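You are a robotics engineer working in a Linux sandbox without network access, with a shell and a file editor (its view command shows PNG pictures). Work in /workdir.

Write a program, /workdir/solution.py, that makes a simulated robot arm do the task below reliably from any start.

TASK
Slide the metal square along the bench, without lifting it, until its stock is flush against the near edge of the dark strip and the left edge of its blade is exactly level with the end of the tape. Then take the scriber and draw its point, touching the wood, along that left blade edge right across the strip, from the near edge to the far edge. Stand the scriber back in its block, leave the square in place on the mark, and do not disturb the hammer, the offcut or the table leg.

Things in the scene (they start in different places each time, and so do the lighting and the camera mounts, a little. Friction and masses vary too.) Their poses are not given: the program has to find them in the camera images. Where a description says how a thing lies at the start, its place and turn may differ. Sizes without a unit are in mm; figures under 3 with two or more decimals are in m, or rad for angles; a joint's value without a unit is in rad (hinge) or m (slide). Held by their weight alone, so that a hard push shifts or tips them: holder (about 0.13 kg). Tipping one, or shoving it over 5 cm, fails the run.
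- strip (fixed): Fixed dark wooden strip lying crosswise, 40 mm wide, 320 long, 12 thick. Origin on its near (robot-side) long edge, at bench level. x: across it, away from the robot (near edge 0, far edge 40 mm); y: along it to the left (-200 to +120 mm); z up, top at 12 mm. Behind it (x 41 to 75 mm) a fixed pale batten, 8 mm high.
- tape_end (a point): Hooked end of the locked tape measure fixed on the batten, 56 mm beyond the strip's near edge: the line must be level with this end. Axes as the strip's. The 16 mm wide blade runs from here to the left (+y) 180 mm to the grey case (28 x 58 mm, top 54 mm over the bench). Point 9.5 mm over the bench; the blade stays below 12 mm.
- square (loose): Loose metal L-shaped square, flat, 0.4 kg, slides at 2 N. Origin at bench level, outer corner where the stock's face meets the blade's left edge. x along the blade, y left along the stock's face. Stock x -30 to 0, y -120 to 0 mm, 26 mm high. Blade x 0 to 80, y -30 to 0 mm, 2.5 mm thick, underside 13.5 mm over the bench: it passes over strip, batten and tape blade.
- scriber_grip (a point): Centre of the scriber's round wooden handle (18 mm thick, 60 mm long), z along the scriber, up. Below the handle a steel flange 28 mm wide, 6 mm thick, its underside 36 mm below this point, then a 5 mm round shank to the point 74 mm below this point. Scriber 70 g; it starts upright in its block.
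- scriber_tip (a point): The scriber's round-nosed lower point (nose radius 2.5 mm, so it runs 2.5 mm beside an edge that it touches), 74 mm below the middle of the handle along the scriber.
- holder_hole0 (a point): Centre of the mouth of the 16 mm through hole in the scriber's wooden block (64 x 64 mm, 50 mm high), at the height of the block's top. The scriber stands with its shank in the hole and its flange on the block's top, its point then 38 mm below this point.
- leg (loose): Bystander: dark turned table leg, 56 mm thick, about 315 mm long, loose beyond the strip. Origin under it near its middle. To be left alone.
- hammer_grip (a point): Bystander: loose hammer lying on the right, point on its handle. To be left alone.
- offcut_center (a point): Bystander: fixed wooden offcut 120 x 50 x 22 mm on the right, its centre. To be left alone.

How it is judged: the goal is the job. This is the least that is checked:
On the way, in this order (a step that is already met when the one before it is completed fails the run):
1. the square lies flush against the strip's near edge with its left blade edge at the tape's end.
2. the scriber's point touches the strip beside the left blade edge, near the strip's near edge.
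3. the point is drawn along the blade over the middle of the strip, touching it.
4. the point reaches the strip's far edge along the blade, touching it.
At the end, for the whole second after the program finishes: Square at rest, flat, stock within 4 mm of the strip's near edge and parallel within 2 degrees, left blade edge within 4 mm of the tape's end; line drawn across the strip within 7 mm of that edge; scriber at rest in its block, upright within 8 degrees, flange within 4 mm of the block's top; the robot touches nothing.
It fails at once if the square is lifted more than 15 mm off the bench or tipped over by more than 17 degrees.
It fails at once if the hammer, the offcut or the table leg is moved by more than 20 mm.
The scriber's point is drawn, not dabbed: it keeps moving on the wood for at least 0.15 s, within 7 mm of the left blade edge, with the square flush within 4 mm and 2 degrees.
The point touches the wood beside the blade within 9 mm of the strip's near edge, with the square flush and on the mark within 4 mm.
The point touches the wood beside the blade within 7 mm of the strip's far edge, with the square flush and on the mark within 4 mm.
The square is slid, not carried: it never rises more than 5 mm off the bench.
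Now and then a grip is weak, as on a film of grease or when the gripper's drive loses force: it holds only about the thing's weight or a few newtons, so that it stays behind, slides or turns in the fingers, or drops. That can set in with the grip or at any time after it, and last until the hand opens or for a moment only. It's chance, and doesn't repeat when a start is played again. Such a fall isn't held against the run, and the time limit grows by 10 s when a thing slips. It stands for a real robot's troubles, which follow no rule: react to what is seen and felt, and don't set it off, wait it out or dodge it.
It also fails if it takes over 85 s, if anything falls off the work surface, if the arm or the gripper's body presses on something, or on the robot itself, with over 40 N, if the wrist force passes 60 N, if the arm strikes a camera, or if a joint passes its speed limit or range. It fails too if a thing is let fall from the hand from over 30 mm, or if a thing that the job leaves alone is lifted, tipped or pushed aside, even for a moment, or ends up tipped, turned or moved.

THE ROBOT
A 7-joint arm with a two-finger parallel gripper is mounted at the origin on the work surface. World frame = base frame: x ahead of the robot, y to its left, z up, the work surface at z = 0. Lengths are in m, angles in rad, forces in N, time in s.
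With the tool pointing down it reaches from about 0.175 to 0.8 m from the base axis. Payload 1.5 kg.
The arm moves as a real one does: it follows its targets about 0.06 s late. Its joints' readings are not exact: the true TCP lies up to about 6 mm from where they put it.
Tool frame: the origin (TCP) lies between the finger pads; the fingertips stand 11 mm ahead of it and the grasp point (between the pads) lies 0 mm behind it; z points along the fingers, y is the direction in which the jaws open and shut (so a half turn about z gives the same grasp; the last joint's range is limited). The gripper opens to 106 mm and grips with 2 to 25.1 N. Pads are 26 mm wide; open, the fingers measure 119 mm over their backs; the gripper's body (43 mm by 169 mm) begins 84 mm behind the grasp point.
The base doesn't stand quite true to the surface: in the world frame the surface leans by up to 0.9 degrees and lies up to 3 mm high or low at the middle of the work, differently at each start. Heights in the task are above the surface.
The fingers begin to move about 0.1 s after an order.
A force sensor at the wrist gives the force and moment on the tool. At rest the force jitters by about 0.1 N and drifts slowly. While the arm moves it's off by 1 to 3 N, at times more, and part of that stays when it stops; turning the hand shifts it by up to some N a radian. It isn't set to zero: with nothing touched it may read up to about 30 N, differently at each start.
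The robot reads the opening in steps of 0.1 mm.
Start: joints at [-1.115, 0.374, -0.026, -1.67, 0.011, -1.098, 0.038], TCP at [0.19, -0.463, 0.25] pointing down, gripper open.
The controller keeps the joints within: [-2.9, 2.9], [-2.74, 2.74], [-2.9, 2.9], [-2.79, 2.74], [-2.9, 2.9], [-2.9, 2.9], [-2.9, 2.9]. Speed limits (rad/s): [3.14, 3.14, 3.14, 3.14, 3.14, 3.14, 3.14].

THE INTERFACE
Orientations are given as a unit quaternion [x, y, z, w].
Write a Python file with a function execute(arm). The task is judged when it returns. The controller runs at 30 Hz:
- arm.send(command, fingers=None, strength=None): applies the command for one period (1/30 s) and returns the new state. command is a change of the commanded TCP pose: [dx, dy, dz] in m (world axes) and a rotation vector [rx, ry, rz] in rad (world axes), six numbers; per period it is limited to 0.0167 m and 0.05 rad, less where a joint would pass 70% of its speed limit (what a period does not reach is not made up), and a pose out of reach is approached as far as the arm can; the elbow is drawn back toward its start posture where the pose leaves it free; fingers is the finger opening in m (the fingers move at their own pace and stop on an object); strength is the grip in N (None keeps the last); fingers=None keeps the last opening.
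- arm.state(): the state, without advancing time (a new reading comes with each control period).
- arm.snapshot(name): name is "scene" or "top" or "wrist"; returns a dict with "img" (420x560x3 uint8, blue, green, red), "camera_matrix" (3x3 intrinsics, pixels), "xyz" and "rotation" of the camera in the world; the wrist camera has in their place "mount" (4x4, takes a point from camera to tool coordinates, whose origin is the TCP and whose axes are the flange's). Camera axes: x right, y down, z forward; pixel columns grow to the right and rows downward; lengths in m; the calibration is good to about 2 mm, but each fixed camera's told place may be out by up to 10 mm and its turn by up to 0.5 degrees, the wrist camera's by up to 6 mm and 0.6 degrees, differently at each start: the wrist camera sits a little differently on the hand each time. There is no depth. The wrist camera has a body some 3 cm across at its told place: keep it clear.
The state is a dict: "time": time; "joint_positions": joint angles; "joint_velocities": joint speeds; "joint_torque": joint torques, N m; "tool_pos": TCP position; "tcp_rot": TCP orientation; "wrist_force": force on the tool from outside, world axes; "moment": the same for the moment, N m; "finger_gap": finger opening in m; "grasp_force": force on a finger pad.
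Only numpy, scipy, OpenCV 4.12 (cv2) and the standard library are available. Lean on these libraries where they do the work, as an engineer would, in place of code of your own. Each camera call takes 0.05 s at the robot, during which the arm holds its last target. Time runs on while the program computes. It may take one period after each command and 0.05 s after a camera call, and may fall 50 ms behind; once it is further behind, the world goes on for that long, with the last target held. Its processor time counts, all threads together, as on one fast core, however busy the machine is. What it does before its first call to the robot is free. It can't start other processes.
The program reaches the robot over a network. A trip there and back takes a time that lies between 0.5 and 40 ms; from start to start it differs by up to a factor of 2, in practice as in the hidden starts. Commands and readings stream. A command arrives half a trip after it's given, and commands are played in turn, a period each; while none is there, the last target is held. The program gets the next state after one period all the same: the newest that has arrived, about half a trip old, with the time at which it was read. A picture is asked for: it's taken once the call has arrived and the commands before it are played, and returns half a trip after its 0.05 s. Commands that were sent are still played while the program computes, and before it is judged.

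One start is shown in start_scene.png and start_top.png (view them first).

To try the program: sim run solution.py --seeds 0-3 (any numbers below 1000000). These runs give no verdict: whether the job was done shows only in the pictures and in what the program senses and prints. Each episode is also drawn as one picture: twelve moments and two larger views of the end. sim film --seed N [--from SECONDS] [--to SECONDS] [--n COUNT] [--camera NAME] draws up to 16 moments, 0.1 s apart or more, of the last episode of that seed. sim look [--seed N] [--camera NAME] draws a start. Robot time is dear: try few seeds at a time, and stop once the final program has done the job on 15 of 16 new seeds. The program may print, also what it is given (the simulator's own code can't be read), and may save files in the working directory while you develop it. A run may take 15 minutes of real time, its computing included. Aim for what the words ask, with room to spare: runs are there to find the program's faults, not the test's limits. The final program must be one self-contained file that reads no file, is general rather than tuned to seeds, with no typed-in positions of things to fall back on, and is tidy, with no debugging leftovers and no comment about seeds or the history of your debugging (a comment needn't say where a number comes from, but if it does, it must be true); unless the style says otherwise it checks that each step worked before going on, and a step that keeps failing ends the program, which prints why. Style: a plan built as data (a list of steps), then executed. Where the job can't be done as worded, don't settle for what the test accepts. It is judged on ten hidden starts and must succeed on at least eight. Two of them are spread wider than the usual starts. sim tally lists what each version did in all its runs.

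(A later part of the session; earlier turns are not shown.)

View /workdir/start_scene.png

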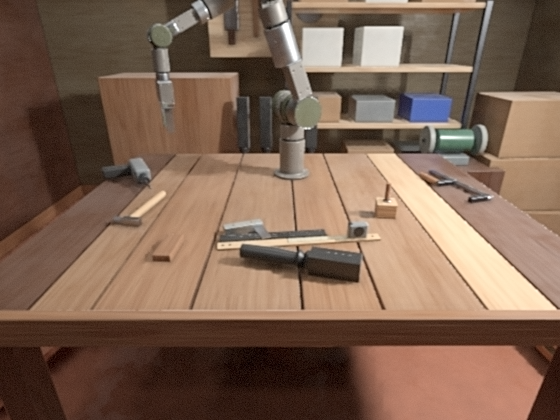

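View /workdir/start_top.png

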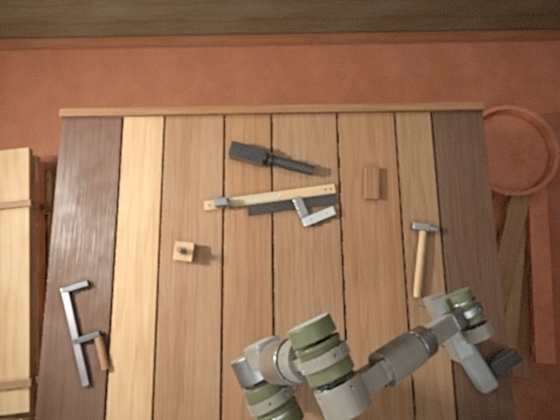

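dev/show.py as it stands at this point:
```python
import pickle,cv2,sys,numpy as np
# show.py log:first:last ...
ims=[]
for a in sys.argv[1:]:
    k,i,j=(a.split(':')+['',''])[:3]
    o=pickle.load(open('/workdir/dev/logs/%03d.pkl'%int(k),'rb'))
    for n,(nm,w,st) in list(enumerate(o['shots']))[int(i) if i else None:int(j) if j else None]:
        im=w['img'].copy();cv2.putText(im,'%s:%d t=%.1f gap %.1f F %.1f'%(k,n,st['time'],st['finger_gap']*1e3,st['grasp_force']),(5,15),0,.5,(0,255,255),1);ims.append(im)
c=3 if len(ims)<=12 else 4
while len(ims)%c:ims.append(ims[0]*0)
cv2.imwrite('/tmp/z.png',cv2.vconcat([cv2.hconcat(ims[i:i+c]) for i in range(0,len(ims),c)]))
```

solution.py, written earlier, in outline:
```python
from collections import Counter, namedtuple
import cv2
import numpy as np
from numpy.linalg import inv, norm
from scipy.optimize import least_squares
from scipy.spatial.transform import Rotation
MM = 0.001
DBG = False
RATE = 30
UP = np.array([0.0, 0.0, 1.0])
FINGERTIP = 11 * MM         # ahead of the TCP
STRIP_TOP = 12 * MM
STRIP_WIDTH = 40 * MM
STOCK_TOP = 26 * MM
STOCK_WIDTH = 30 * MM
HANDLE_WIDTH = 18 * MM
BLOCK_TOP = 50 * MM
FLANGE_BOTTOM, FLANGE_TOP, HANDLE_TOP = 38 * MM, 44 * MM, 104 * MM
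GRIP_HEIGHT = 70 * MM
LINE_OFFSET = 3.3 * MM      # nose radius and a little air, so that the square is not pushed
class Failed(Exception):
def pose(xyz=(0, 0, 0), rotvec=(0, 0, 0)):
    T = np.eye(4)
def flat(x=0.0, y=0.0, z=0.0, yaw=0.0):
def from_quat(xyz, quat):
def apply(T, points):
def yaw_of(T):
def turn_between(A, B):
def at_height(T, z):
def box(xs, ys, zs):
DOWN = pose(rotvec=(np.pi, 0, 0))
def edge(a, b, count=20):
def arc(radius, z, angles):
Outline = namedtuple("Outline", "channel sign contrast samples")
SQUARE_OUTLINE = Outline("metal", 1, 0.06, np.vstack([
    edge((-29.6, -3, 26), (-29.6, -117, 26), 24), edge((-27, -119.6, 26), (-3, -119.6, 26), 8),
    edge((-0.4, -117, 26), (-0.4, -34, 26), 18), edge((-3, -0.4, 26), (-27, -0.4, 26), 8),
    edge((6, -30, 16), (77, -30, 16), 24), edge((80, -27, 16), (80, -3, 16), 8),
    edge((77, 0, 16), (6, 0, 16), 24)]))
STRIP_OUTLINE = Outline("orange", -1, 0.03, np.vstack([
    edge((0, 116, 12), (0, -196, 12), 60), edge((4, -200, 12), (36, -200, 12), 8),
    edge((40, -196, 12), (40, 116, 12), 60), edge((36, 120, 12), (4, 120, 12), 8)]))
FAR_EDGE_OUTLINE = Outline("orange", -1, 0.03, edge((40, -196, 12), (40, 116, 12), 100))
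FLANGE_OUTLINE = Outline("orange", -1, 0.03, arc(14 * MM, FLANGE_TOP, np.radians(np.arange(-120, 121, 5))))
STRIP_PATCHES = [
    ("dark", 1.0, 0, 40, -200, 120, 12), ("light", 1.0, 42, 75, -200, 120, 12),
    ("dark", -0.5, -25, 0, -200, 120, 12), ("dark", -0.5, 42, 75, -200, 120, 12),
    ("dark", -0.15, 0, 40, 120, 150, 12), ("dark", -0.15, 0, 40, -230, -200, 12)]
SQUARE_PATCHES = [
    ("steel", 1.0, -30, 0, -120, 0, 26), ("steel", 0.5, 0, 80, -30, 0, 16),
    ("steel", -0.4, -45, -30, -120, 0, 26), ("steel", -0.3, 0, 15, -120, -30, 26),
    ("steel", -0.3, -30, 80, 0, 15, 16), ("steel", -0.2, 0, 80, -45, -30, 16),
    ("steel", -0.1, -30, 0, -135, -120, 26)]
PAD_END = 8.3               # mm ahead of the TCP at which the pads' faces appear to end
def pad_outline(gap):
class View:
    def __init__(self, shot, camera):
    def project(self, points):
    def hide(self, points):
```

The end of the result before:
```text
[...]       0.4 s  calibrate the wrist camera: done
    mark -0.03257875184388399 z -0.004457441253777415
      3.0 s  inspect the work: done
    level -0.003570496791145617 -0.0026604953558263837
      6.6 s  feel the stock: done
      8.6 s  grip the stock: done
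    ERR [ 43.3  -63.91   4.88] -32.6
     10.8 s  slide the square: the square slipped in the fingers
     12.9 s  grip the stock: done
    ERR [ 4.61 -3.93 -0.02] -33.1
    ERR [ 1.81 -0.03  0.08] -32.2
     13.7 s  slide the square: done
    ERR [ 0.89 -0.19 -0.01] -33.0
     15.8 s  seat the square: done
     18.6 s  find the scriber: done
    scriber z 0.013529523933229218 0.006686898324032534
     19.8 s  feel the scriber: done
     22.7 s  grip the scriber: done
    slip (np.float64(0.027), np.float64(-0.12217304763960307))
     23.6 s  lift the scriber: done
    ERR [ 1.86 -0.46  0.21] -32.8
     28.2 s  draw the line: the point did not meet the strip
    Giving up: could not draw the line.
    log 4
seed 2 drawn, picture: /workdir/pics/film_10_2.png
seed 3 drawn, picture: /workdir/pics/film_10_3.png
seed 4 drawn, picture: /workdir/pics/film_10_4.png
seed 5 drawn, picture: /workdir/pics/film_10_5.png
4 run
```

```bash
cd /workdir/dev; python3 show.py 4:5:7 4:-4 2:-8:-2; cat > tr.py <<'E'
import pickle,sys,numpy as np
np.set_printoptions(precision=2,suppress=True,linewidth=200)
o=pickle.load(open('/workdir/dev/logs/%03d.pkl'%int(sys.argv[1]),'rb'));a,b=map(float,sys.argv[2:4]);n=int(sys.argv[4]) if len(sys.argv)>4 else 1
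P=np.cumsum([c[:3] for s,c,f,g in o['log']],0)+o['log'][0][0]['tool_pos']
for (s,c,f,g),p in list(zip(o['log'],P))[::n]:
    if a<=s['time']<=b:print('%.2f'%s['time'],s['tool_pos']*1e3,(s['tool_pos']-p)*1e3,s['wrist_force'],'gap %.1f F %.1f'%(s['finger_gap']*1e3,s['grasp_force']))
E
python3 tr.py 4 22 28 4; echo; python3 tr.py 4 8 11 3; echo;  python3 tr.py 5 9.8 11.9 1
```

View /tmp/z.png

```text
22.05 [390.18 432.42  84.04] [-0.95 -0.67  3.63] [ 0.99 -6.95 -1.03] gap 50.0 F 0.0
22.18 [390.11 432.31  83.94] [-1.01 -0.79  3.53] [ 0.78 -6.98 -1.3 ] gap 32.9 F 0.0
22.32 [390.15 432.33  83.98] [-0.98 -0.77  3.57] [ 0.53 -6.89 -1.16] gap 17.4 F 25.0
22.45 [390.15 432.33  83.98] [-0.98 -0.76  3.57] [ 0.72 -6.81 -1.37] gap 17.4 F 25.0
22.58 [390.14 432.33  83.98] [-0.99 -0.76  3.57] [ 0.64 -7.11 -1.16] gap 17.9 F 1.5
22.79 [389.62 432.05  85.06] [-1.51 -1.05 -2.68] [ 1.   -6.52 -2.11] gap 17.9 F 1.4
22.93 [389.09 431.04  98.18] [-2.04 -2.06 -6.42] [ 0.15 -6.86 -1.97] gap 17.9 F 1.4
23.06 [390.2  432.08 118.81] [-0.93 -1.02 -4.56] [ 1.12 -6.9  -1.93] gap 17.9 F 1.4
23.19 [390.51 432.65 136.21] [-0.62 -0.44 -0.22] [ 0.2  -6.11 -1.11] gap 3.8 F 0.0
23.32 [390.63 432.79 143.36] [-0.49 -0.3   4.95] [ 0.59 -6.8  -1.03] gap 0.4 F 0.0
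23.46 [390.34 432.79 142.65] [-0.79 -0.3   4.24] [ 0.55 -6.83 -1.13] gap 0.4 F 0.0
23.66 [390.43 432.52 142.45] [-2.44  4.22  4.13] [ 0.43 -6.53 -1.14] gap 0.4 F 0.0
23.79 [393.36 420.63 140.62] [-6.63 11.97  2.7 ] [-0.23 -6.45 -2.12] gap 0.4 F 0.0
23.93 [404.15 393.4  141.01] [-7.37 16.57  3.73] [-0.18 -6.19 -1.68] gap 0.4 F 0.0
24.06 [417.72 356.38 140.6 ] [-8.57 20.31  4.13] [ 0.7 -6.  -1.2] gap 0.4 F 0.0
24.19 [434.   311.93 140.04] [-9.11 22.29  4.51] [-0.03 -6.93 -1.29] gap 0.4 F 0.0
24.32 [451.61 263.47 139.29] [-9.22 22.71  4.74] [-0.06 -6.41 -1.4 ] gap 0.4 F 0.0
24.46 [469.4  214.16 138.4 ] [-8.84 21.46  4.82] [ 1.14 -6.29 -1.93] gap 0.4 F 0.0
24.59 [486.21 167.29 137.56] [-7.99 18.58  4.86] [ 0.4  -7.22 -1.35] gap 0.4 F 0.0
24.73 [500.04 125.7  136.76] [-7.45 13.69  4.8 ] [ 0.69 -7.43 -2.68] gap 0.4 F 0.0
24.86 [511.46  92.85 136.17] [-5.51  6.99  4.73] [ 0.54 -8.15 -1.22] gap 0.4 F 0.0
24.99 [518.41  73.1  135.6 ] [-3.03 -0.43  4.41] [ 0.78 -7.72 -1.09] gap 0.4 F 0.0
25.12 [520.48  70.34 134.69] [-1.12 -2.09  9.73] [ 0.39 -7.52 -0.2 ] gap 0.4 F 0.0
25.26 [522.15  72.15 120.99] [ 0.69  1.4  15.46] [ 0.96 -6.73 -0.87] gap 0.4 F 0.0
25.39 [520.36  70.03  98.66] [-0.97  0.79 10.55] [ 0.24 -6.78 -1.28] gap 0.4 F 0.0
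25.52 [519.14  68.75  87.09] [-2.18 -0.23  1.91] [ 0.5  -7.04 -2.47] gap 0.4 F 0.0
25.66 [520.29  68.76  88.38] [-1.02 -0.23  3.21] [ 0.82 -6.74 -1.13] gap 0.4 F 0.0
25.86 [520.77  68.54  88.66] [-1.96  2.14  5.78] [ 0.53 -6.71 -0.94] gap 0.4 F 0.0
25.99 [521.99  63.02  84.6 ] [-2.15 -0.79  4.01] [ 0.74 -7.42 -1.55] gap 0.4 F 0.0
26.12 [522.61  62.65  84.02] [-1.53 -1.16  3.43] [ 0.15 -6.67 -0.92] gap 0.4 F 0.0
26.32 [523.08  63.09  83.93] [-1.34 -1.07  4.66] [ 0.58 -6.81 -1.14] gap 0.4 F 0.0
26.46 [524.74  63.7   81.6 ] [-0.18 -1.12  4.76] [ 1.25 -6.82 -1.64] gap 0.4 F 0.0
26.59 [524.86  64.39  80.82] [-0.06 -0.43  3.97] [ 0.85 -6.82 -1.06] gap 0.4 F 0.0
26.73 [524.41  64.43  80.47] [-0.5  -0.39  3.62] [ 0.41 -7.23 -1.12] gap 0.4 F 0.0
26.86 [524.07  64.36  80.17] [-0.85 -0.46  3.82] [ 0.76 -7.14 -1.56] gap 0.4 F 0.0
26.99 [524.21  64.25  79.96] [-0.7  -0.57  4.28] [ 0.65 -6.92 -1.24] gap 0.4 F 0.0
27.12 [524.1   64.15  79.22] [-0.81 -0.67  4.2 ] [ 0.58 -7.13 -1.13] gap 0.4 F 0.0
27.26 [524.    64.1   78.38] [-0.92 -0.72  4.03] [ 0.6  -7.19 -1.06] gap 0.4 F 0.0
27.39 [523.96  64.08  77.63] [-0.96 -0.74  3.95] [ 0.45 -6.88 -1.27] gap 0.4 F 0.0
27.52 [523.93  64.07  76.92] [-0.98 -0.75  3.91] [ 0.57 -6.88 -1.08] gap 0.4 F 0.0
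27.66 [523.92  64.07  76.24] [-0.99 -0.75  3.89] [ 0.46 -7.02 -1.01] gap 0.4 F 0.0
27.79 [523.92  64.07  75.57] [-1.   -0.75  3.89] [ 0.35 -6.86 -1.23] gap 0.4 F 0.0
27.93 [523.91  64.07  74.9 ] [-1.   -0.75  3.88] [ 0.78 -6.76 -1.21] gap 0.4 F 0.0

8.07 [451.83 -60.55  25.55] [-1.35 -0.61  4.9 ] [ 1.89 -8.14 -1.29] gap 50.0 F 0.0
8.17 [451.34 -60.52  23.11] [-1.83 -0.58  2.74] [ 1.42 -7.97 -1.34] gap 50.0 F 0.0
8.27 [452.24 -60.7   23.81] [-0.94 -0.76  3.43] [ 1.65 -8.   -1.1 ] gap 50.0 F 0.0
8.37 [452.31 -60.67  24.04] [-0.87 -0.73  3.67] [ 1.47 -7.99 -1.17] gap 49.2 F 0.0
8.47 [452.59 -60.69  24.15] [-0.58 -0.74  3.78] [ 1.54 -7.88 -1.26] gap 32.9 F 0.0
8.57 [452.41 -60.68  24.13] [-0.77 -0.74  3.76] [ 1.42 -8.26 -0.48] gap 29.8 F 15.0
8.67 [452.41 -60.69  24.13] [-0.77 -0.74  3.75] [ 1.45 -7.94 -0.13] gap 29.8 F 15.0
8.77 [452.4  -60.7   24.11] [-0.78 -0.76  3.74] [ 1.6  -7.74  0.03] gap 29.8 F 15.0
8.93 [452.4  -60.71  24.04] [-1.   -1.05  3.7 ] [ 1.42 -7.94  0.27] gap 29.8 F 15.0
9.03 [452.42 -60.61  23.97] [-2.05 -2.38  3.7 ] [ 1.18 -8.99 -0.1 ] gap 29.8 F 15.0
9.13 [453.03 -59.09  23.69] [-3.32 -3.36  3.49] [ 0.64 -8.79 -0.14] gap 29.8 F 15.0
9.23 [455.71 -55.73  23.62] [-3.18 -3.4   3.49] [ 0.59 -9.04 -0.21] gap 29.8 F 15.0
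9.33 [458.81 -51.76  23.61] [-3.2  -3.57  3.55] [ 1.1  -8.82  0.19] gap 29.8 F 15.0
9.43 [462.08 -47.27  23.51] [-3.48 -3.82  3.53] [ 0.51 -8.84 -0.48] gap 29.8 F 15.0
9.53 [465.85 -42.24  23.43] [-3.58 -3.94  3.55] [ 0.64 -9.3  -0.46] gap 29.8 F 15.0
9.63 [469.82 -36.91  23.31] [-3.68 -4.03  3.5 ] [ 0.86 -9.08  0.01] gap 29.8 F 15.0
9.73 [473.94 -31.42  23.24] [-3.71 -4.06  3.49] [ 1.26 -8.93  0.06] gap 29.8 F 15.0
9.83 [478.11 -25.88  23.18] [-3.64 -3.99  3.51] [ 0.51 -9.1   0.35] gap 29.8 F 15.0
9.93 [482.17 -20.46  23.11] [-3.54 -3.83  3.49] [ 0.73 -8.74 -0.22] gap 29.8 F 15.0
10.03 [486.03 -15.33  23.04] [-3.35 -3.59  3.5 ] [ 0.6  -9.13  0.24] gap 29.8 F 15.0
10.13 [489.57 -10.62  22.96] [-3.08 -3.24  3.48] [ 1.16 -8.59  0.12] gap 29.8 F 15.0
10.23 [492.67  -6.52  22.92] [-2.73 -2.8   3.51] [ 1.19 -9.04 -0.28] gap 29.8 F 15.0
10.33 [495.23  -3.21  22.89] [-2.28 -2.3   3.59] [ 0.74 -8.89  0.4 ] gap 29.8 F 15.0
10.43 [497.13  -0.88  22.91] [-1.74 -1.78  3.65] [ 0.65 -8.66  0.66] gap 29.8 F 15.0
10.53 [498.21   0.48  22.92] [-1.14 -1.06  3.68] [ 0.87 -8.81  0.98] gap 29.8 F 15.0
10.63 [498.42   0.74  22.92] [-0.93 -0.8   3.68] [ 0.76 -8.85  1.13] gap 29.8 F 15.0
10.73 [498.42   0.74  22.92] [-0.93 -0.8   3.68] [ 0.83 -8.75  1.34] gap 29.8 F 15.0
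10.91 [498.43   0.75  22.92] [-0.92 -0.79  3.67] [ 0.57 -8.71  1.27] gap 29.8 F 20.0

9.82 [545.1  -88.59  23.5 ] [-0.8  -4.12  5.57] [-2.2  -2.2  -4.89] gap 29.8 F 15.0
9.86 [545.78 -88.16  23.51] [-0.42 -3.87  5.57] [-2.21 -1.98 -5.06] gap 29.8 F 15.0
9.89 [546.28 -87.83  23.51] [-0.01 -3.61  5.57] [-2.3  -1.87 -5.23] gap 29.8 F 15.0
9.93 [546.6  -87.63  23.51] [ 0.31 -3.41  5.57] [-2.39 -2.1  -5.26] gap 29.8 F 15.0
9.96 [546.73 -87.54  23.51] [ 0.44 -3.32  5.57] [-2.26 -1.99 -5.56] gap 29.8 F 15.0
9.99 [546.73 -87.54  23.51] [ 0.44 -3.32  5.57] [-2.16 -1.66 -5.72] gap 29.8 F 15.0
10.03 [546.73 -87.54  23.51] [ 0.44 -3.32  5.57] [-2.09 -1.43 -5.94] gap 29.8 F 15.0
10.06 [546.73 -87.54  23.51] [ 0.44 -3.32  5.57] [-1.9  -1.82 -6.21] gap 29.8 F 15.0
10.09 [546.73 -87.54  23.51] [ 0.44 -3.32  5.57] [-1.87 -1.79 -6.37] gap 29.8 F 15.0
10.12 [546.73 -87.55  23.51] [ 0.44 -3.33  5.58] [-1.86 -1.72 -6.43] gap 29.8 F 15.0
10.24 [546.73 -87.55  23.51] [ 0.4  -3.17  5.62] [-1.65 -1.49 -7.05] gap 29.8 F 15.0
10.28 [546.73 -87.55  23.52] [ 0.3  -2.79  5.65] [-1.6  -1.35 -7.56] gap 29.8 F 15.0
10.31 [546.73 -87.55  23.52] [ 0.19 -2.34  5.71] [-1.69 -1.24 -7.32] gap 29.8 F 15.0
10.34 [546.74 -87.55  23.52] [ 0.11 -1.96  5.75] [-2.12 -1.08 -6.52] gap 29.8 F 15.0
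10.38 [546.76 -87.56  23.52] [ 0.08 -1.81  5.78] [-2.44 -0.52 -6.06] gap 29.8 F 15.0
10.41 [546.77 -87.57  23.52] [ 0.1  -1.82  5.78] [-2.61 -0.05 -5.39] gap 29.8 F 15.0
10.44 [546.97 -87.73  23.52] [ 0.3  -1.98  5.78] [-2.11 -0.31 -5.88] gap 29.8 F 15.0
10.47 [547.2  -87.95  23.51] [ 0.53 -2.2   5.77] [-1.95 -0.39 -6.56] gap 29.8 F 15.0
10.51 [547.32 -88.12  23.51] [ 0.64 -2.37  5.77] [-1.61 -0.2  -6.6 ] gap 29.8 F 15.0
10.54 [547.37 -88.23  23.5 ] [ 0.69 -2.48  5.76] [-1.67 -0.2  -6.84] gap 29.8 F 15.0
10.57 [547.39 -88.3   23.5 ] [ 0.72 -2.55  5.76] [-1.37 -0.06 -6.94] gap 29.8 F 15.0
10.61 [547.42 -88.42  23.5 ] [ 0.75 -2.67  5.76] [-1.38 -0.16 -7.07] gap 29.8 F 15.0
10.72 [547.43 -89.2   23.49] [ 0.78 -3.39  5.79] [-0.78 -0.06 -7.74] gap 29.8 F 15.0
10.76 [547.41 -89.28  23.49] [ 0.8  -3.33  5.85] [-0.96 -0.06 -7.86] gap 29.8 F 15.0
10.79 [547.41 -89.29  23.49] [ 0.85 -3.18  5.9 ] [-0.94 -0.28 -7.54] gap 29.8 F 15.0
10.82 [547.41 -89.29  23.49] [ 0.9  -3.05  5.95] [-0.71 -0.03 -7.47] gap 29.8 F 15.0
10.86 [547.37 -89.4   23.49] [ 0.89 -3.1   5.99] [-0.9   0.   -6.94] gap 29.8 F 15.0
10.89 [547.32 -89.57  23.48] [ 0.84 -3.26  5.99] [-0.7  -0.15 -6.76] gap 29.8 F 15.0
10.93 [547.26 -89.75  23.48] [ 0.78 -3.45  5.99] [-0.66 -0.28 -6.67] gap 29.8 F 15.0
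10.96 [547.21 -89.91  23.48] [ 0.72 -3.6   5.98] [-0.7  -0.26 -6.95] gap 29.8 F 15.0
10.99 [547.19 -90.03  23.48] [ 0.7  -3.73  5.98] [-0.49 -0.12 -6.88] gap 29.8 F 15.0
11.03 [547.16 -90.14  23.48] [ 0.67 -3.84  5.98] [-0.79 -0.   -6.67] gap 29.8 F 15.0
11.06 [547.14 -90.25  23.47] [ 0.65 -3.95  5.98] [-0.86 -0.04 -6.75] gap 29.8 F 15.0
11.09 [547.12 -90.37  23.47] [ 0.63 -4.06  5.98] [-0.92 -0.01 -6.78] gap 29.8 F 15.0
11.21 [547.1  -90.45  23.47] [ 0.6  -4.3   6.01] [-0.73 -0.38 -6.56] gap 29.8 F 15.0
11.24 [547.1  -90.45  23.47] [ 0.59 -4.65  6.03] [-0.8  -0.18 -6.52] gap 29.8 F 15.0
11.28 [547.1  -90.45  23.47] [ 0.56 -5.08  6.06] [-0.84 -0.19 -6.36] gap 29.8 F 15.0
11.31 [547.1  -90.44  23.47] [ 0.55 -5.43  6.09] [-0.62 -0.96 -6.55] gap 29.8 F 15.0
11.34 [547.09 -90.44  23.47] [ 0.54 -5.58  6.12] [-0.62 -1.51 -7.28] gap 29.8 F 15.0
11.38 [547.07 -90.4   23.47] [ 0.52 -5.54  6.12] [-0.56 -2.05 -7.23] gap 29.8 F 15.0
11.41 [547.03 -90.31  23.47] [ 0.47 -5.45  6.12] [-0.6  -2.11 -6.78] gap 29.8 F 15.0
11.44 [546.97 -90.19  23.47] [ 0.42 -5.33  6.12] [-0.72 -2.37 -6.76] gap 29.8 F 15.0
11.47 [546.95 -90.11  23.47] [ 0.39 -5.25  6.12] [-0.97 -2.49 -6.46] gap 29.8 F 15.0
11.51 [546.94 -90.08  23.47] [ 0.38 -5.22  6.12] [-0.85 -2.3  -6.33] gap 29.8 F 15.0
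11.54 [546.92 -90.04  23.47] [ 0.37 -5.18  6.12] [-0.72 -2.42 -6.35] gap 29.8 F 15.0
11.57 [546.91 -89.97  23.47] [ 0.35 -5.11  6.12] [-0.83 -2.61 -6.15] gap 29.8 F 15.0
11.68 [546.91 -89.67  23.47] [ 0.33 -4.91  6.13] [-1.25 -2.71 -5.91] gap 29.8 F 15.0
11.72 [546.92 -89.6   23.47] [ 0.26 -5.1   6.15] [-1.06 -2.57 -5.58] gap 29.8 F 15.0
11.75 [546.92 -89.54  23.47] [ 0.18 -5.34  6.15] [-1.1  -2.74 -5.42] gap 29.8 F 15.0
11.78 [546.94 -89.41  23.47] [ 0.13 -5.47  6.16] [-1.27 -2.83 -5.13] gap 29.8 F 15.0
11.82 [547.   -89.12  23.47] [ 0.16 -5.29  6.16] [-1.35 -3.07 -4.88] gap 29.8 F 15.0
11.85 [547.11 -88.69  23.48] [ 0.27 -4.86  6.17] [-1.33 -3.01 -4.63] gap 29.8 F 20.0
11.88 [547.24 -88.22  23.48] [ 0.4  -4.38  6.17] [-1.43 -2.92 -4.65] gap 29.8 F 20.0
```

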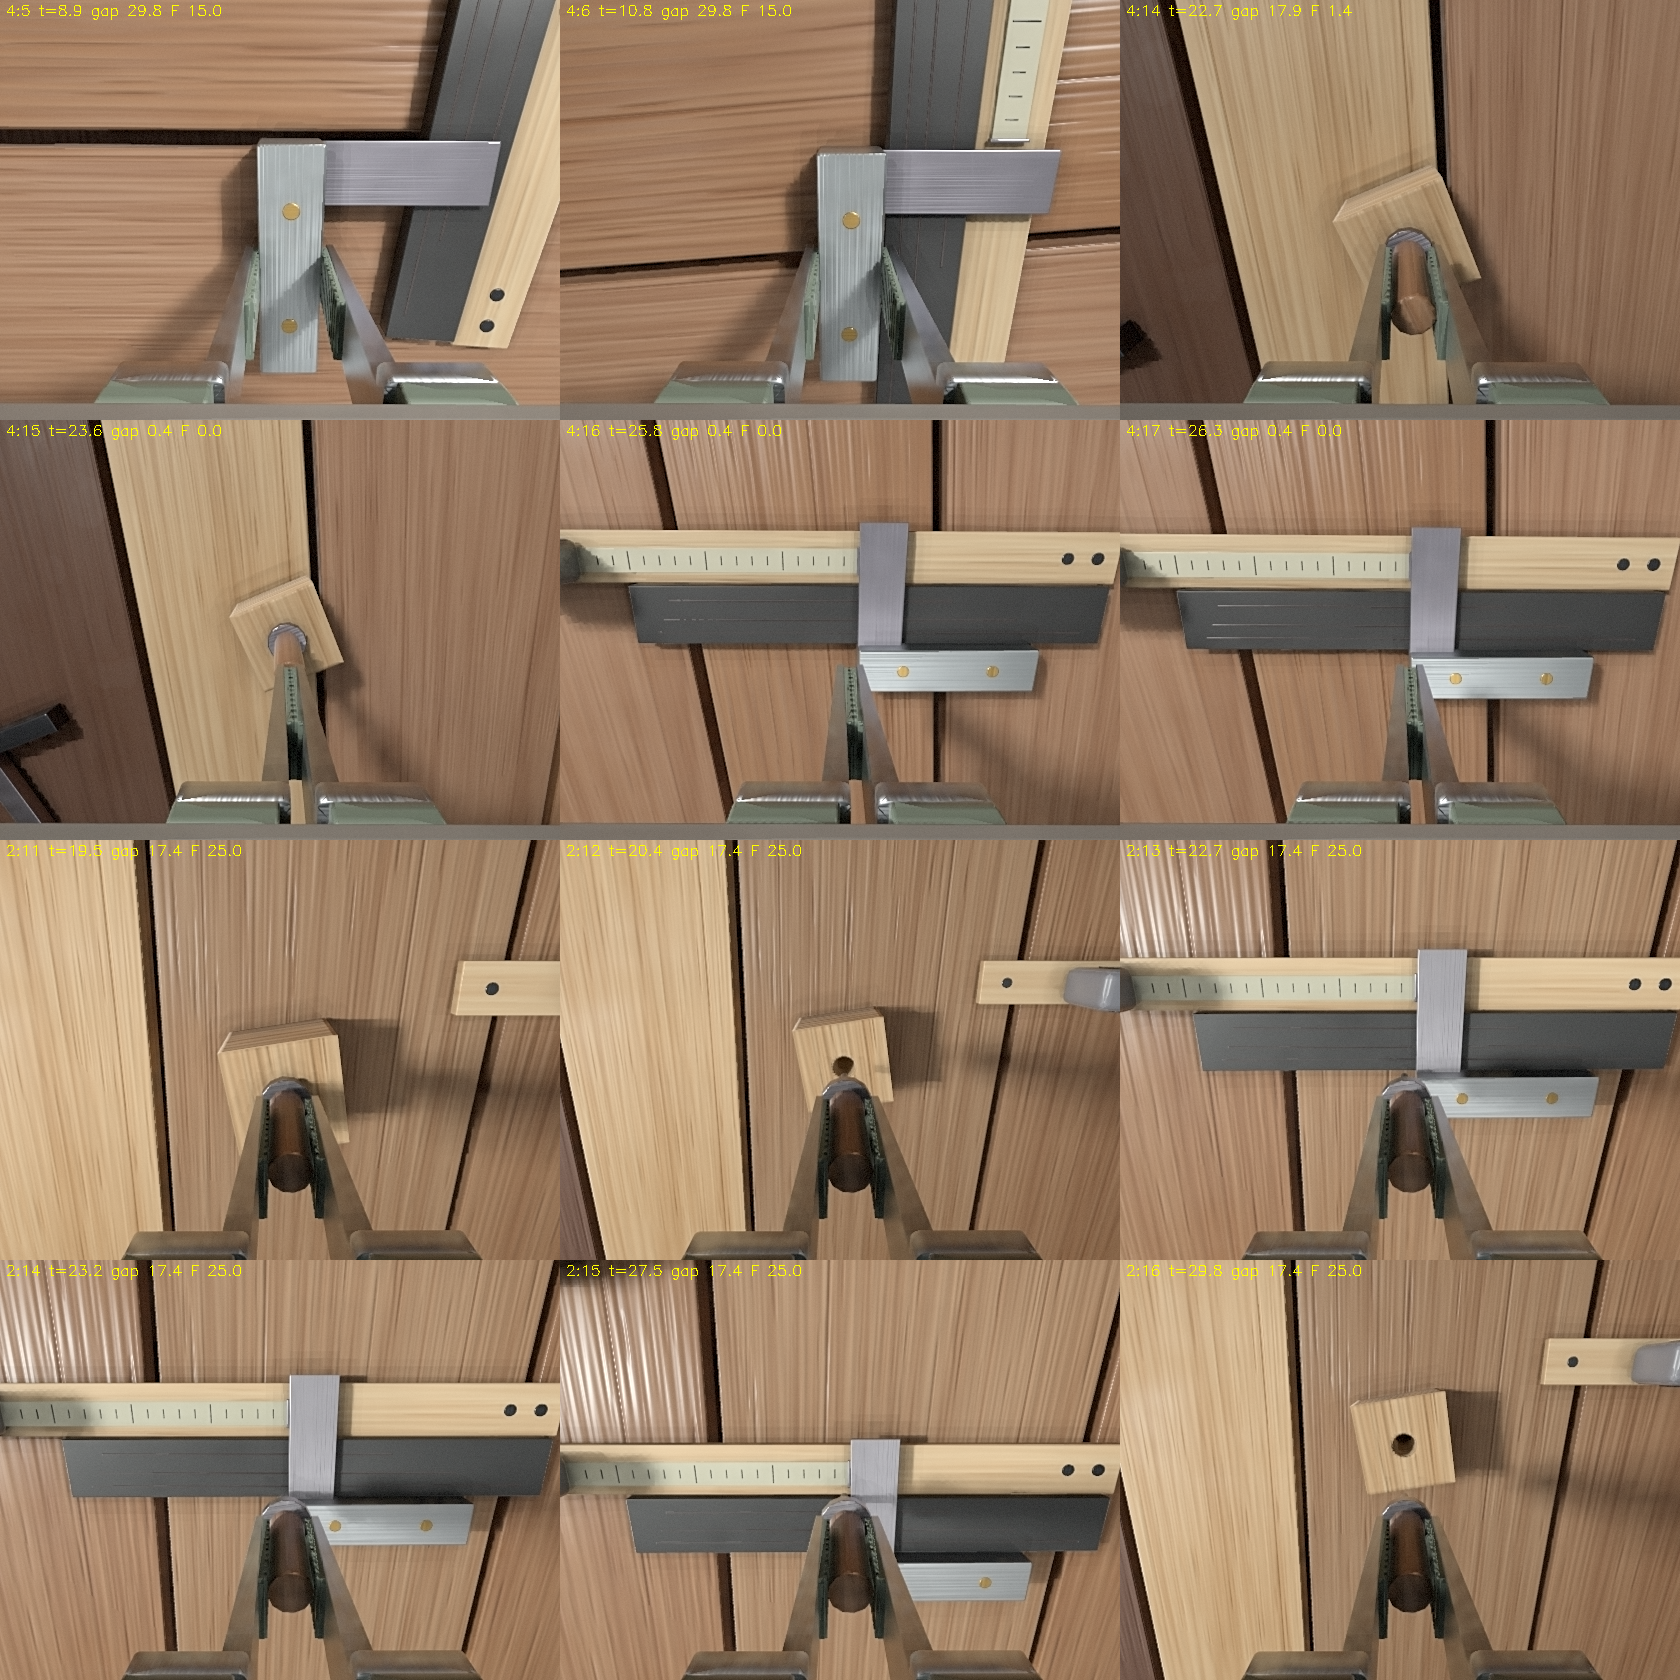

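```bash
cd /workdir; cat > dev/drop.py <<'E'

def _level(j):
    j.square, j.strip = at_height(j.square,-.002), at_height(j.strip,-.002)
def _drop(j):
    h=j.hand; rng=np.random.default_rng(int(j.home[0,3]*1e4)); u=rng.uniform(.15,.9)
    P=list(h.path(j.point_at(j.strip,-.06,.03,.06),.3)); k=int(u*len(P))
    for i,s in enumerate(P[:k+6]): h.send(s,fingers=.021 if i>=k else None)
    at=h.pose@j.held; print('drop at',at[:3,3])
    h.move(j.over_point(at_height(at,0),.25),fingers=.106); h.look(); h.rest(30); h.look(); j.arm.snapshot('top')
    h.move(j.over_point(at_height(at,0),.13)); h.look()
PLAN=[PLAN[0],PLAN[1],Step('l',_level,None)]+PLAN[7:11]+[Step('d',_drop,None)]
E
cat solution.py dev/drop.py dev/rec.py > dev/run.py; sim run dev/run.py --seeds 6-9 | grep -v done
```

```text
seed 6: ran (15.22 s, 0.05 s of it while the program computed)
  peaks (forces smoothed over 0.04 s; joint_speed as a share of its limit): {'wrist_N': 4.63, 'joint_speed': 0.26}
  printed:
    mount [-0.27  2.3  -1.85] [ 0.08 -0.12  0.09]
    scriber z 0.013322957788583376 0.010000000000000002
    slip (np.float64(0.002), np.float64(0.03490658503988659))
    drop at [0.49 0.25 0.06]
    log 6
seed 7: ran (15.97 s, 0.05 s of it while the program computed)
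  peaks (forces smoothed over 0.04 s; joint_speed as a share of its limit): {'wrist_N': 3.65, 'joint_speed': 0.24}
  printed:
    mount [-0.2  -1.18  1.1 ] [ 0.06 -0.05  0.06]
    scriber z 0.014635349047382132 0.010000000000000002
    slip (np.float64(0.002), np.float64(0.017453292519943295))
    drop at [0.44 0.03 0.06]
    log 9
seed 8: ran (15.59 s, 0.06 s of it while the program computed)
  peaks (forces smoothed over 0.04 s; joint_speed as a share of its limit): {'wrist_N': 7.66, 'joint_speed': 0.26}
  printed:
    mount [-1.64 -1.73  1.02] [-0.08  0.25 -0.14]
    scriber z 0.008027109228753299 0.010000000000000002
    slip (np.float64(0.001), np.float64(0.017453292519943295))
    drop at [0.48 0.27 0.06]
    log 7
seed 9: ran (15.29 s, 0.05 s of it while the program computed)
  peaks (forces smoothed over 0.04 s; joint_speed as a share of its limit): {'wrist_N': 4.41, 'joint_speed': 0.24}
  printed:
    mount [-0.13  2.83  0.98] [-0.02  0.04 -0.04]
    scriber z 0.006072392751455422 0.010000000000000002
    slip (np.float64(0.001), np.float64(0.0))
    drop at [0.52 0.12 0.06]
    log 8
seed 6 drawn, picture: /workdir/pics/film_14_6.png
seed 7 drawn, picture: /workdir/pics/film_14_7.png
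seed 8 drawn, picture: /workdir/pics/film_14_8.png
seed 9 drawn, picture: /workdir/pics/film_14_9.png
4 run
```

```bash
cd /workdir/dev; python3 show.py 6:-4 7:-4 8:-4 9:-4
```

View /tmp/z.png

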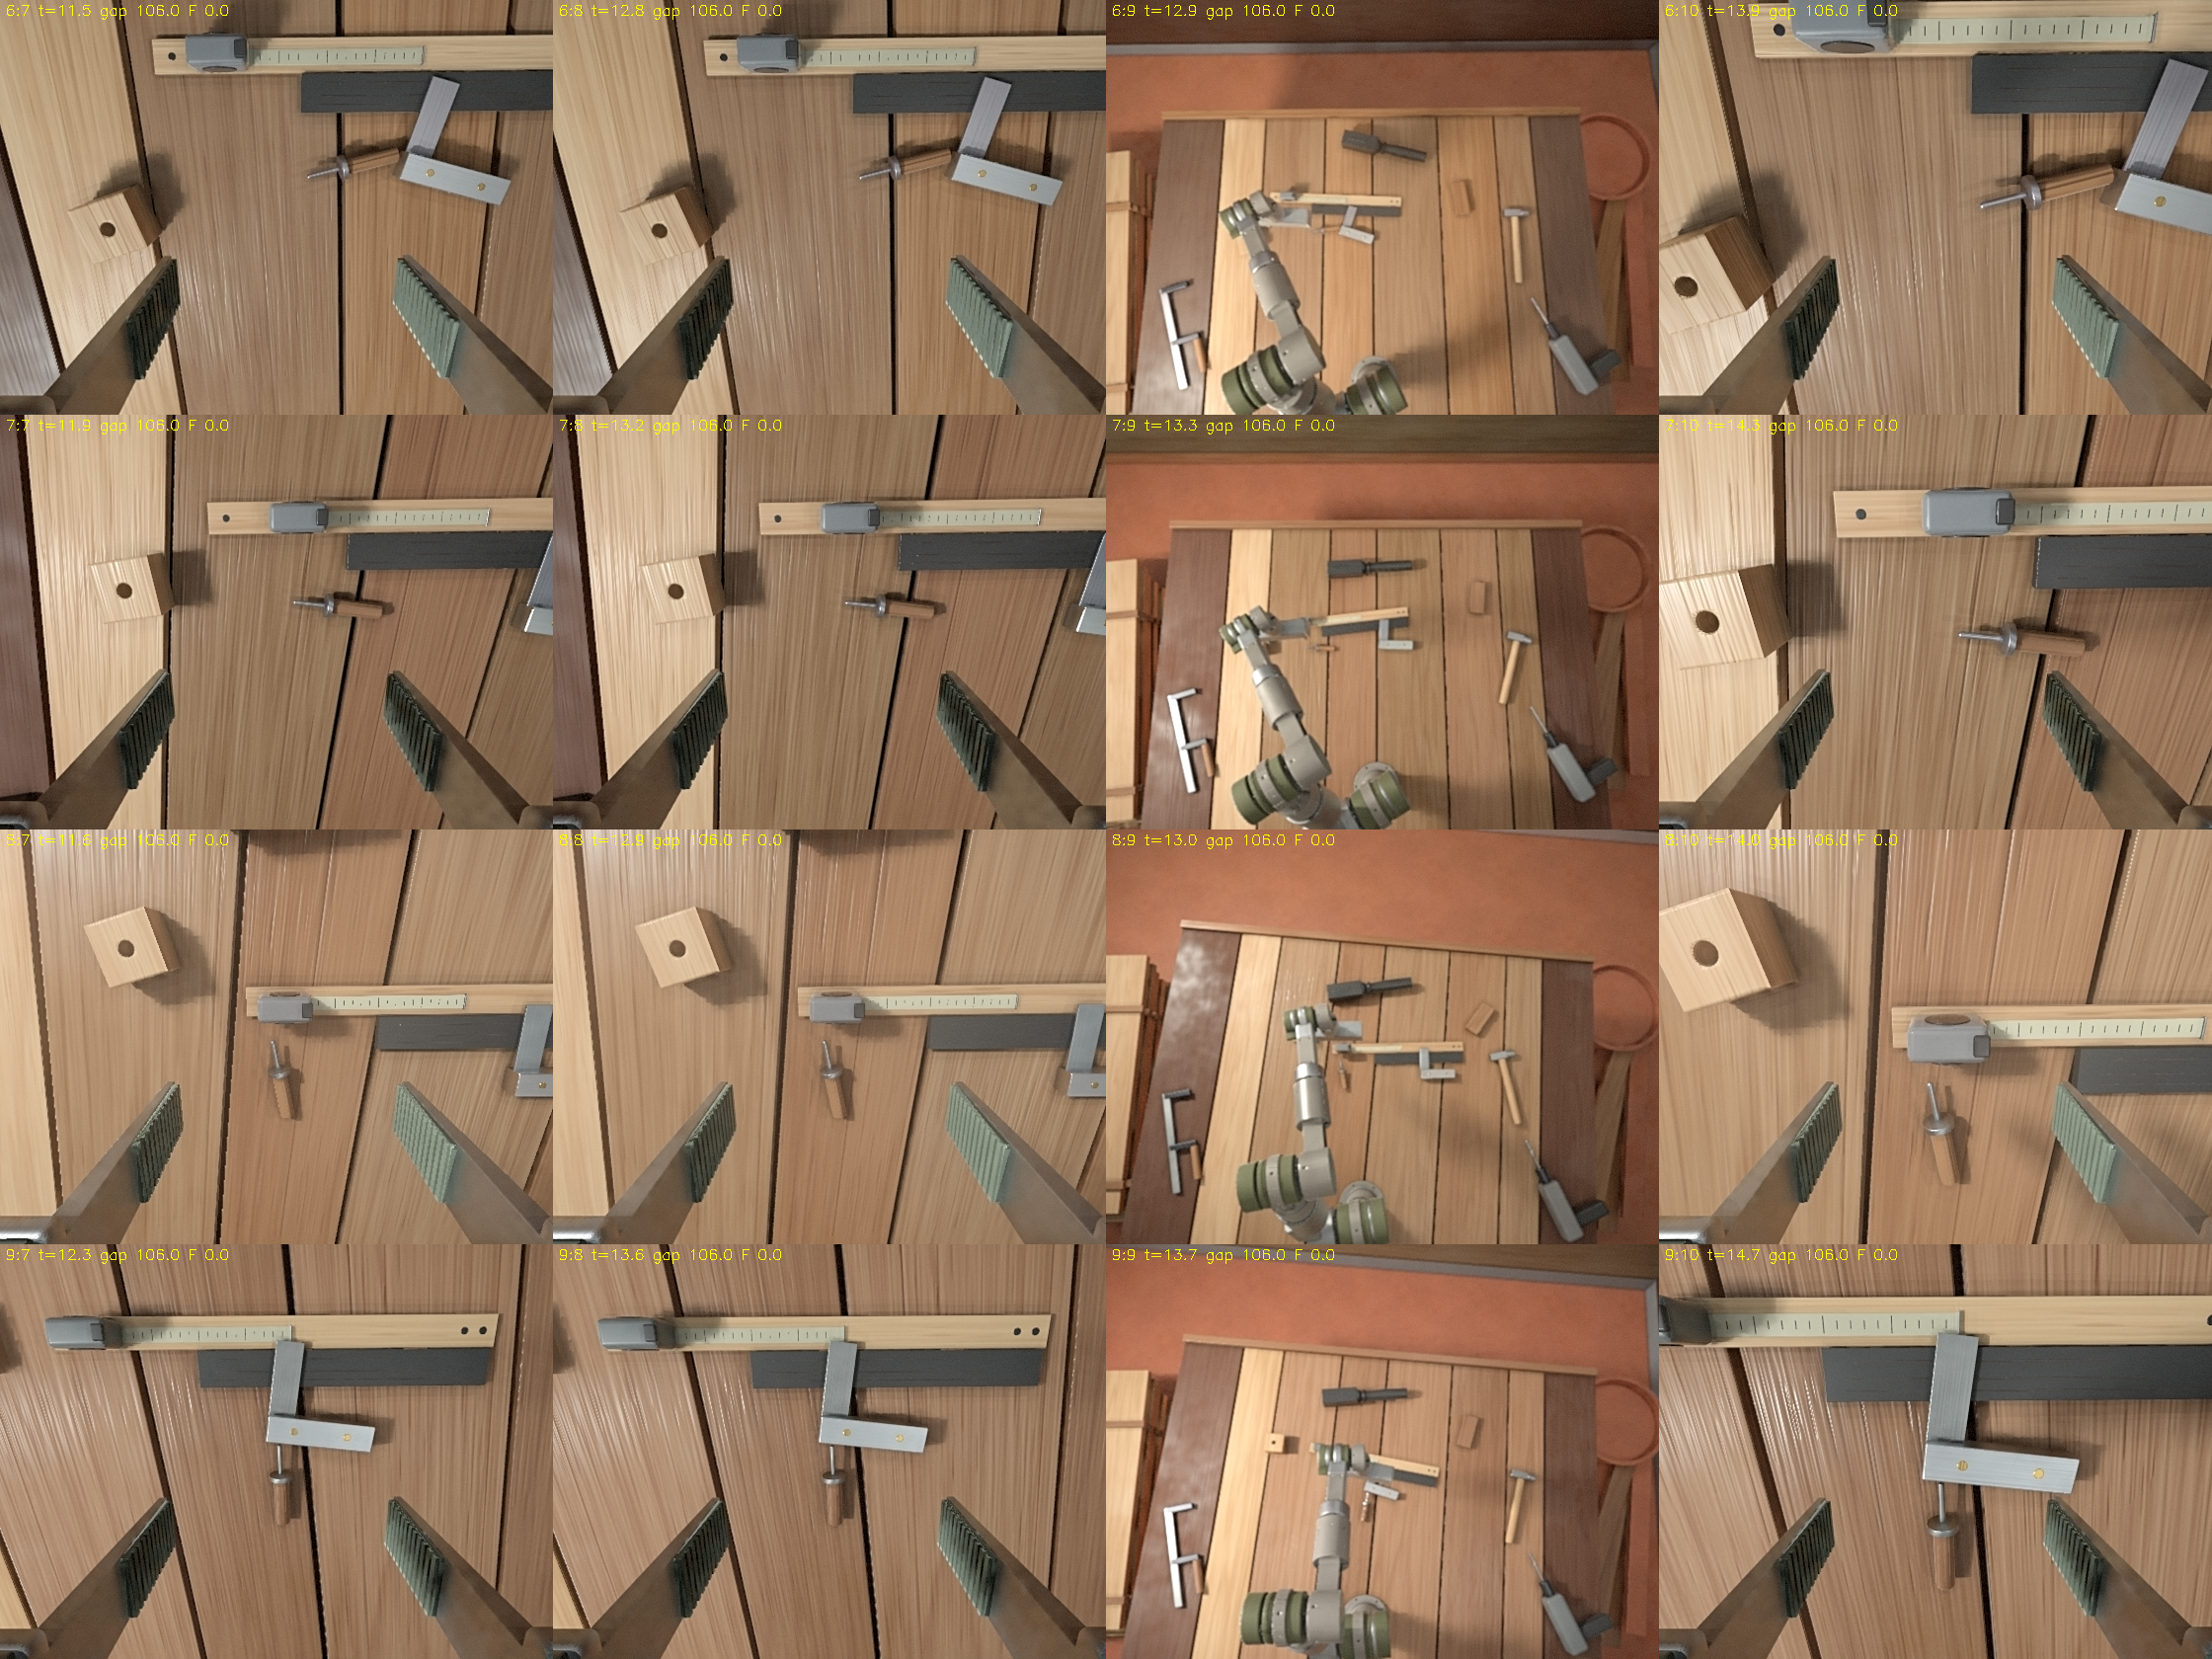

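```bash
cd /workdir/dev; cat > t7.py <<'E'
import sys;sys.path.insert(0,'/workdir')
from solution import *
import pickle,time
LY=[("warm",-1,-38,-4,-2.5,2.5,16),("warm",.5,-38,-8,5,11,16),("warm",.5,-38,-8,-11,-5,16),
    ("warm",-1,-3,3,-13,13,20),("warm",.6,8,58,-7,7,16),("warm",.2,-8,8,17,23,16),("warm",.2,-8,8,-23,-17,16),
    ("steel",.3,-38,-4,-2.5,2.5,16),("steel",-.3,-38,-8,5,11,16),("steel",-.3,-38,-8,-11,-5,16)]
ims=[]
for k in (6,7,8,9):
  o=pickle.load(open('logs/%03d.pkl'%k,'rb'))
  n,w,st=o['shots'][1];v=View(w,w['mount']);M=inv(fit(v,pad_outline(.106),np.eye(4),(.004,)*3+(.002,)*3,'p',(18,8,3)))@w['mount']
  for i in (7,10,6,2):
    n,w,st=o['shots'][i];tool=from_quat(st['tool_pos'],st['tcp_rot']);v=View(w,tool@M);t=time.process_time()
    v.channels['warm']=np.minimum(v.channels['warm'],.45)
    s,T=search(v,LY,flat(*tool[:2,3],-.002),(.16,.16),range(0,360,10),2*MM)
    s2,T=search(v,LY,T,(.006,.006),range(-10,11,2),.5*MM)
    print(k,i,round(s,2),round(s2,2),(T[:2,3]*1e3).round(1),np.degrees(yaw_of(T)).round(),round(time.process_time()-t,2))
    im=w['img'].copy();p=v.project(apply(T,np.array([(-41,0,17),(0,0,14),(0,14,14),(0,-14,14),(0,0,14),(63,0,9)])*MM))
    cv2.polylines(im,[p.round().astype(np.int32)],False,(0,255,0));ims.append(im)
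cv2.imwrite('/tmp/z.png',cv2.vconcat([cv2.hconcat(ims[i:i+4]) for i in range(0,16,4)]))
E
python3 t7.py
```

View /tmp/z.png

```text
6 7 0.72 0.7 [505.6 177.3] -78.0 0.07
6 10 0.82 0.75 [505.7 176.2] -78.0 0.07
6 6 0.5 0.5 [332.5 398.5] -162.0 0.06
6 2 0.5 0.51 [464.8 442.2] -20.0 0.07
7 7 0.85 0.78 [475.6 214.1] -90.0 0.06
7 10 0.96 0.85 [476. 214.] -90.0 0.07
7 6 0.47 0.48 [567.1 260.7] 68.0 0.07
7 2 0.45 0.46 [479.5 442.1] -16.0 0.06
8 7 0.71 0.66 [442.6 114. ] -162.0 0.06
8 10 0.82 0.77 [441.1 115. ] -164.0 0.06
8 6 0.54 0.54 [458.9 231.6] -160.0 0.06
8 2 0.41 0.42 [715.9 177.1] 90.0 0.06
9 7 0.78 0.79 [377.6  33.2] 178.0 0.06
9 10 0.86 0.8 [377.4  33.3] 178.0 0.07
9 6 0.49 0.49 [559.3 217.6] 102.0 0.07
9 2 0.53 0.52 [464.8 321.8] 12.0 0.05
```

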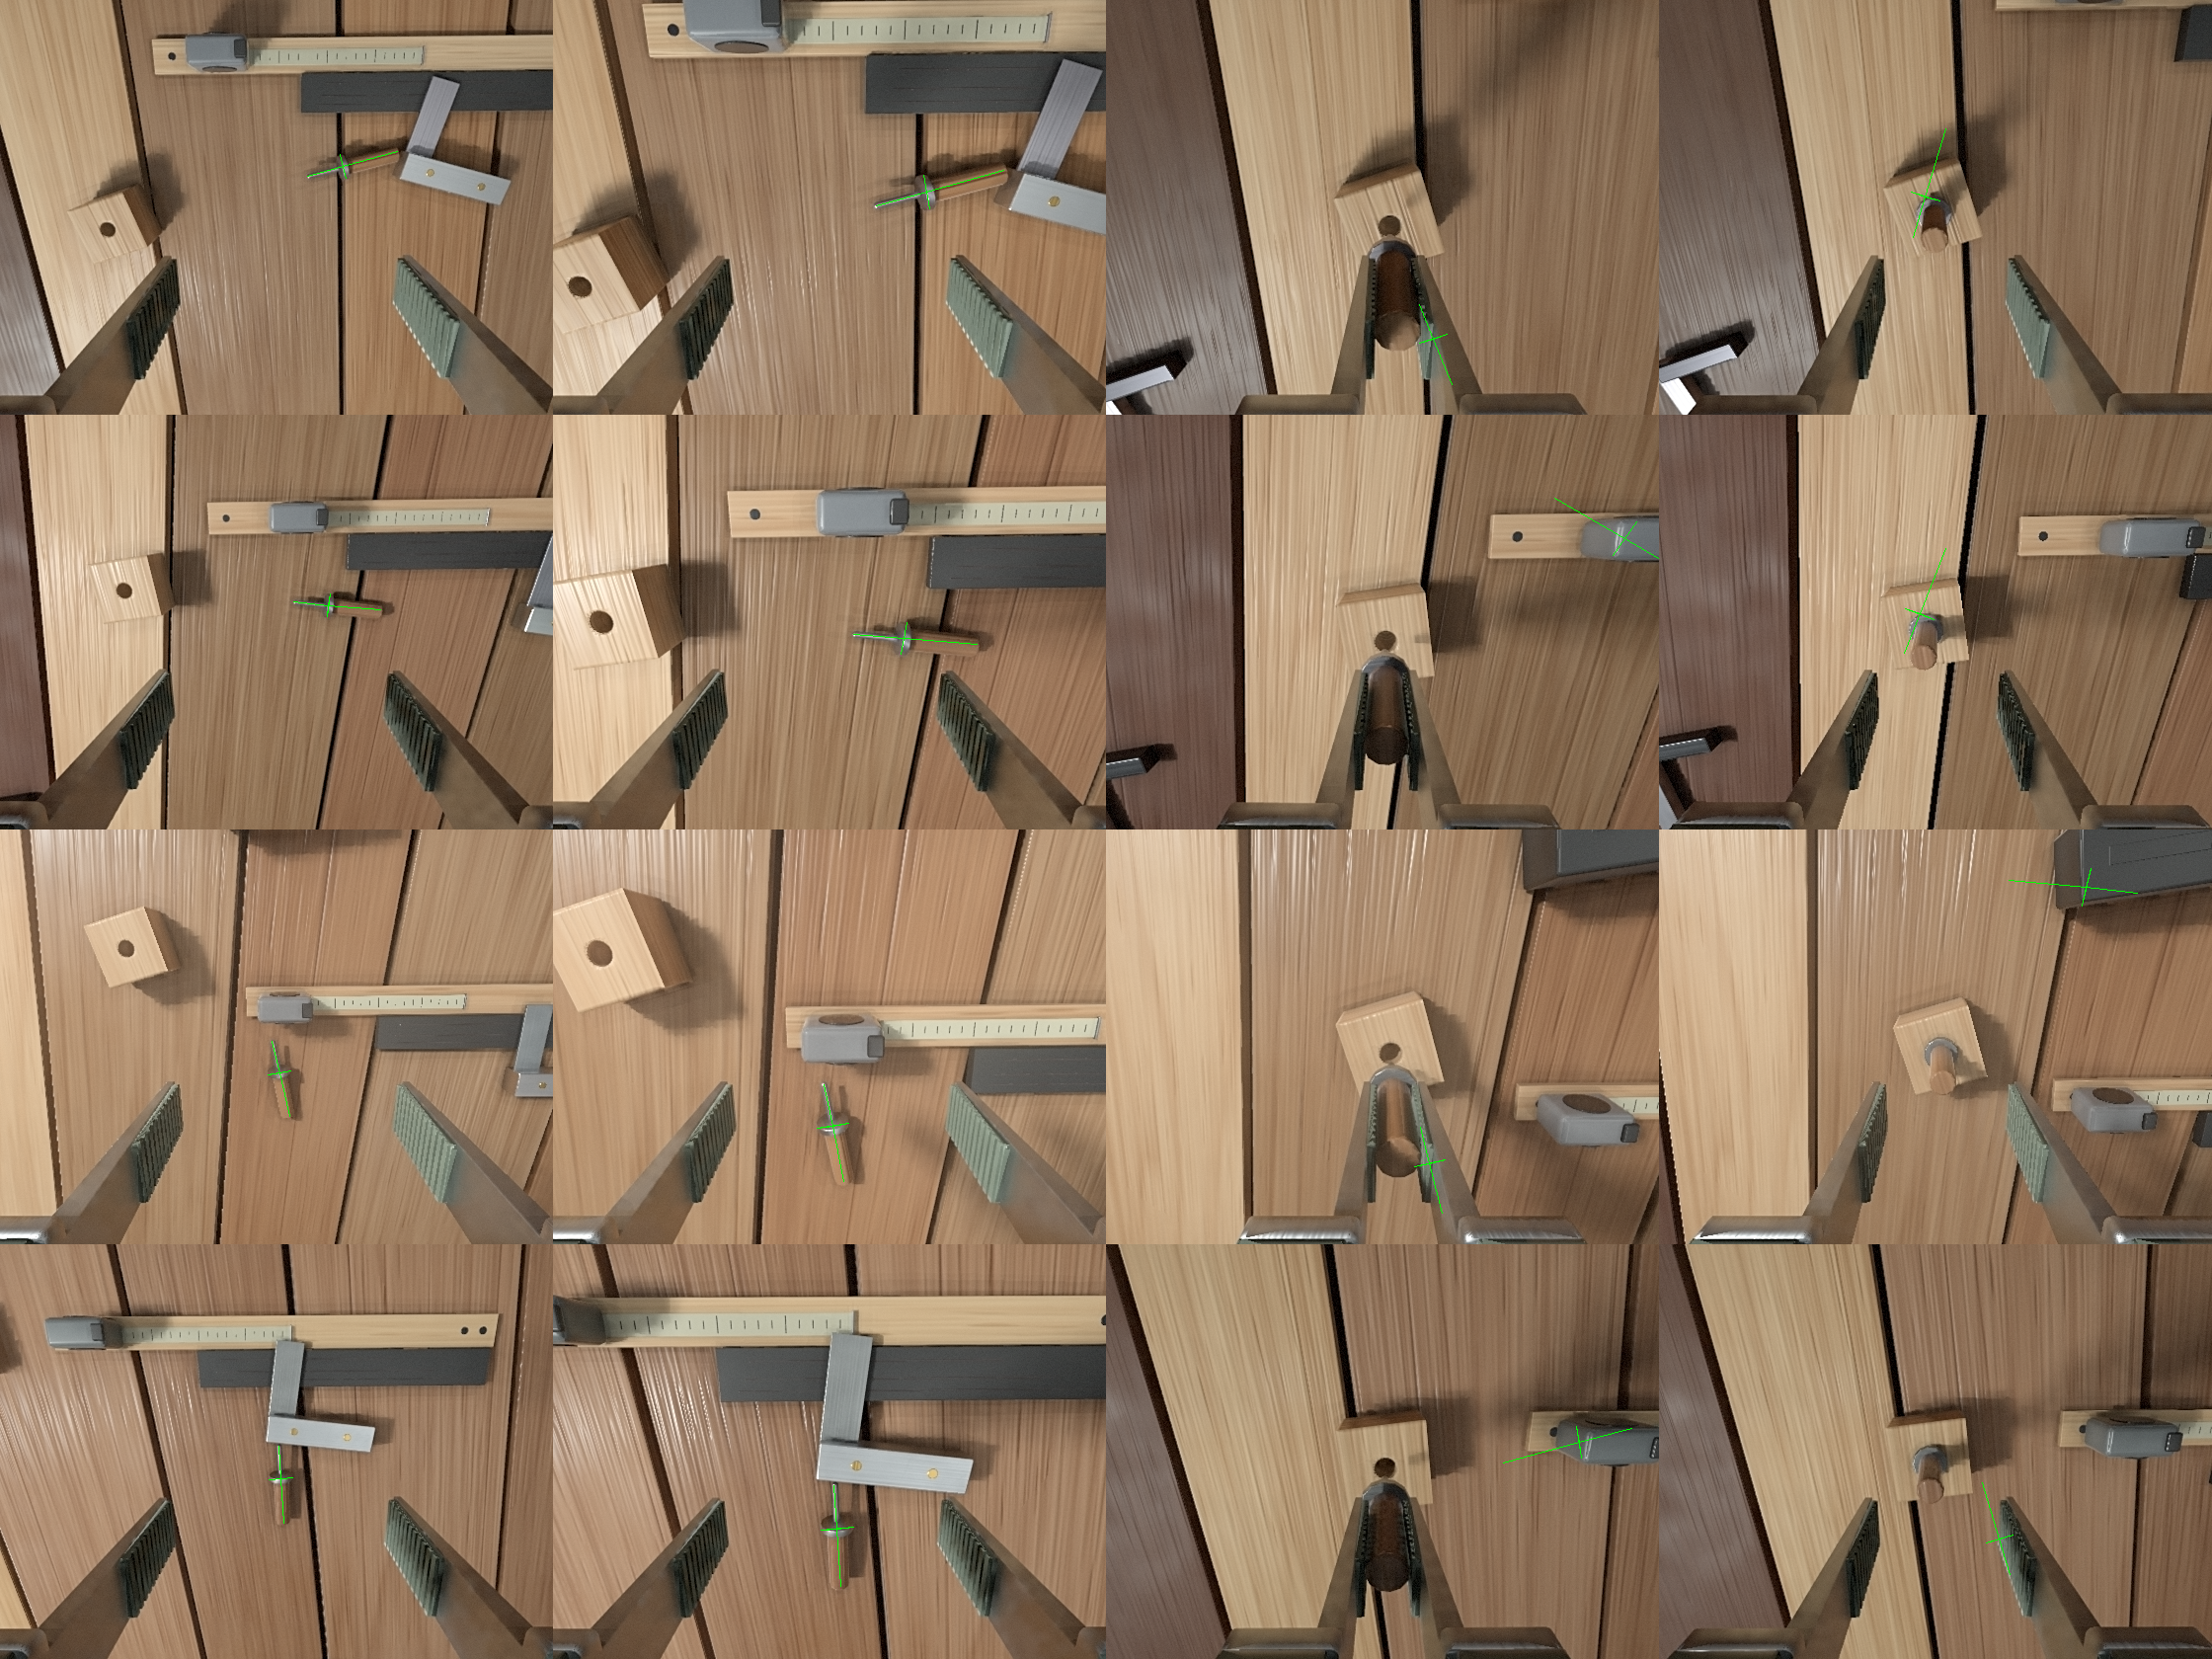

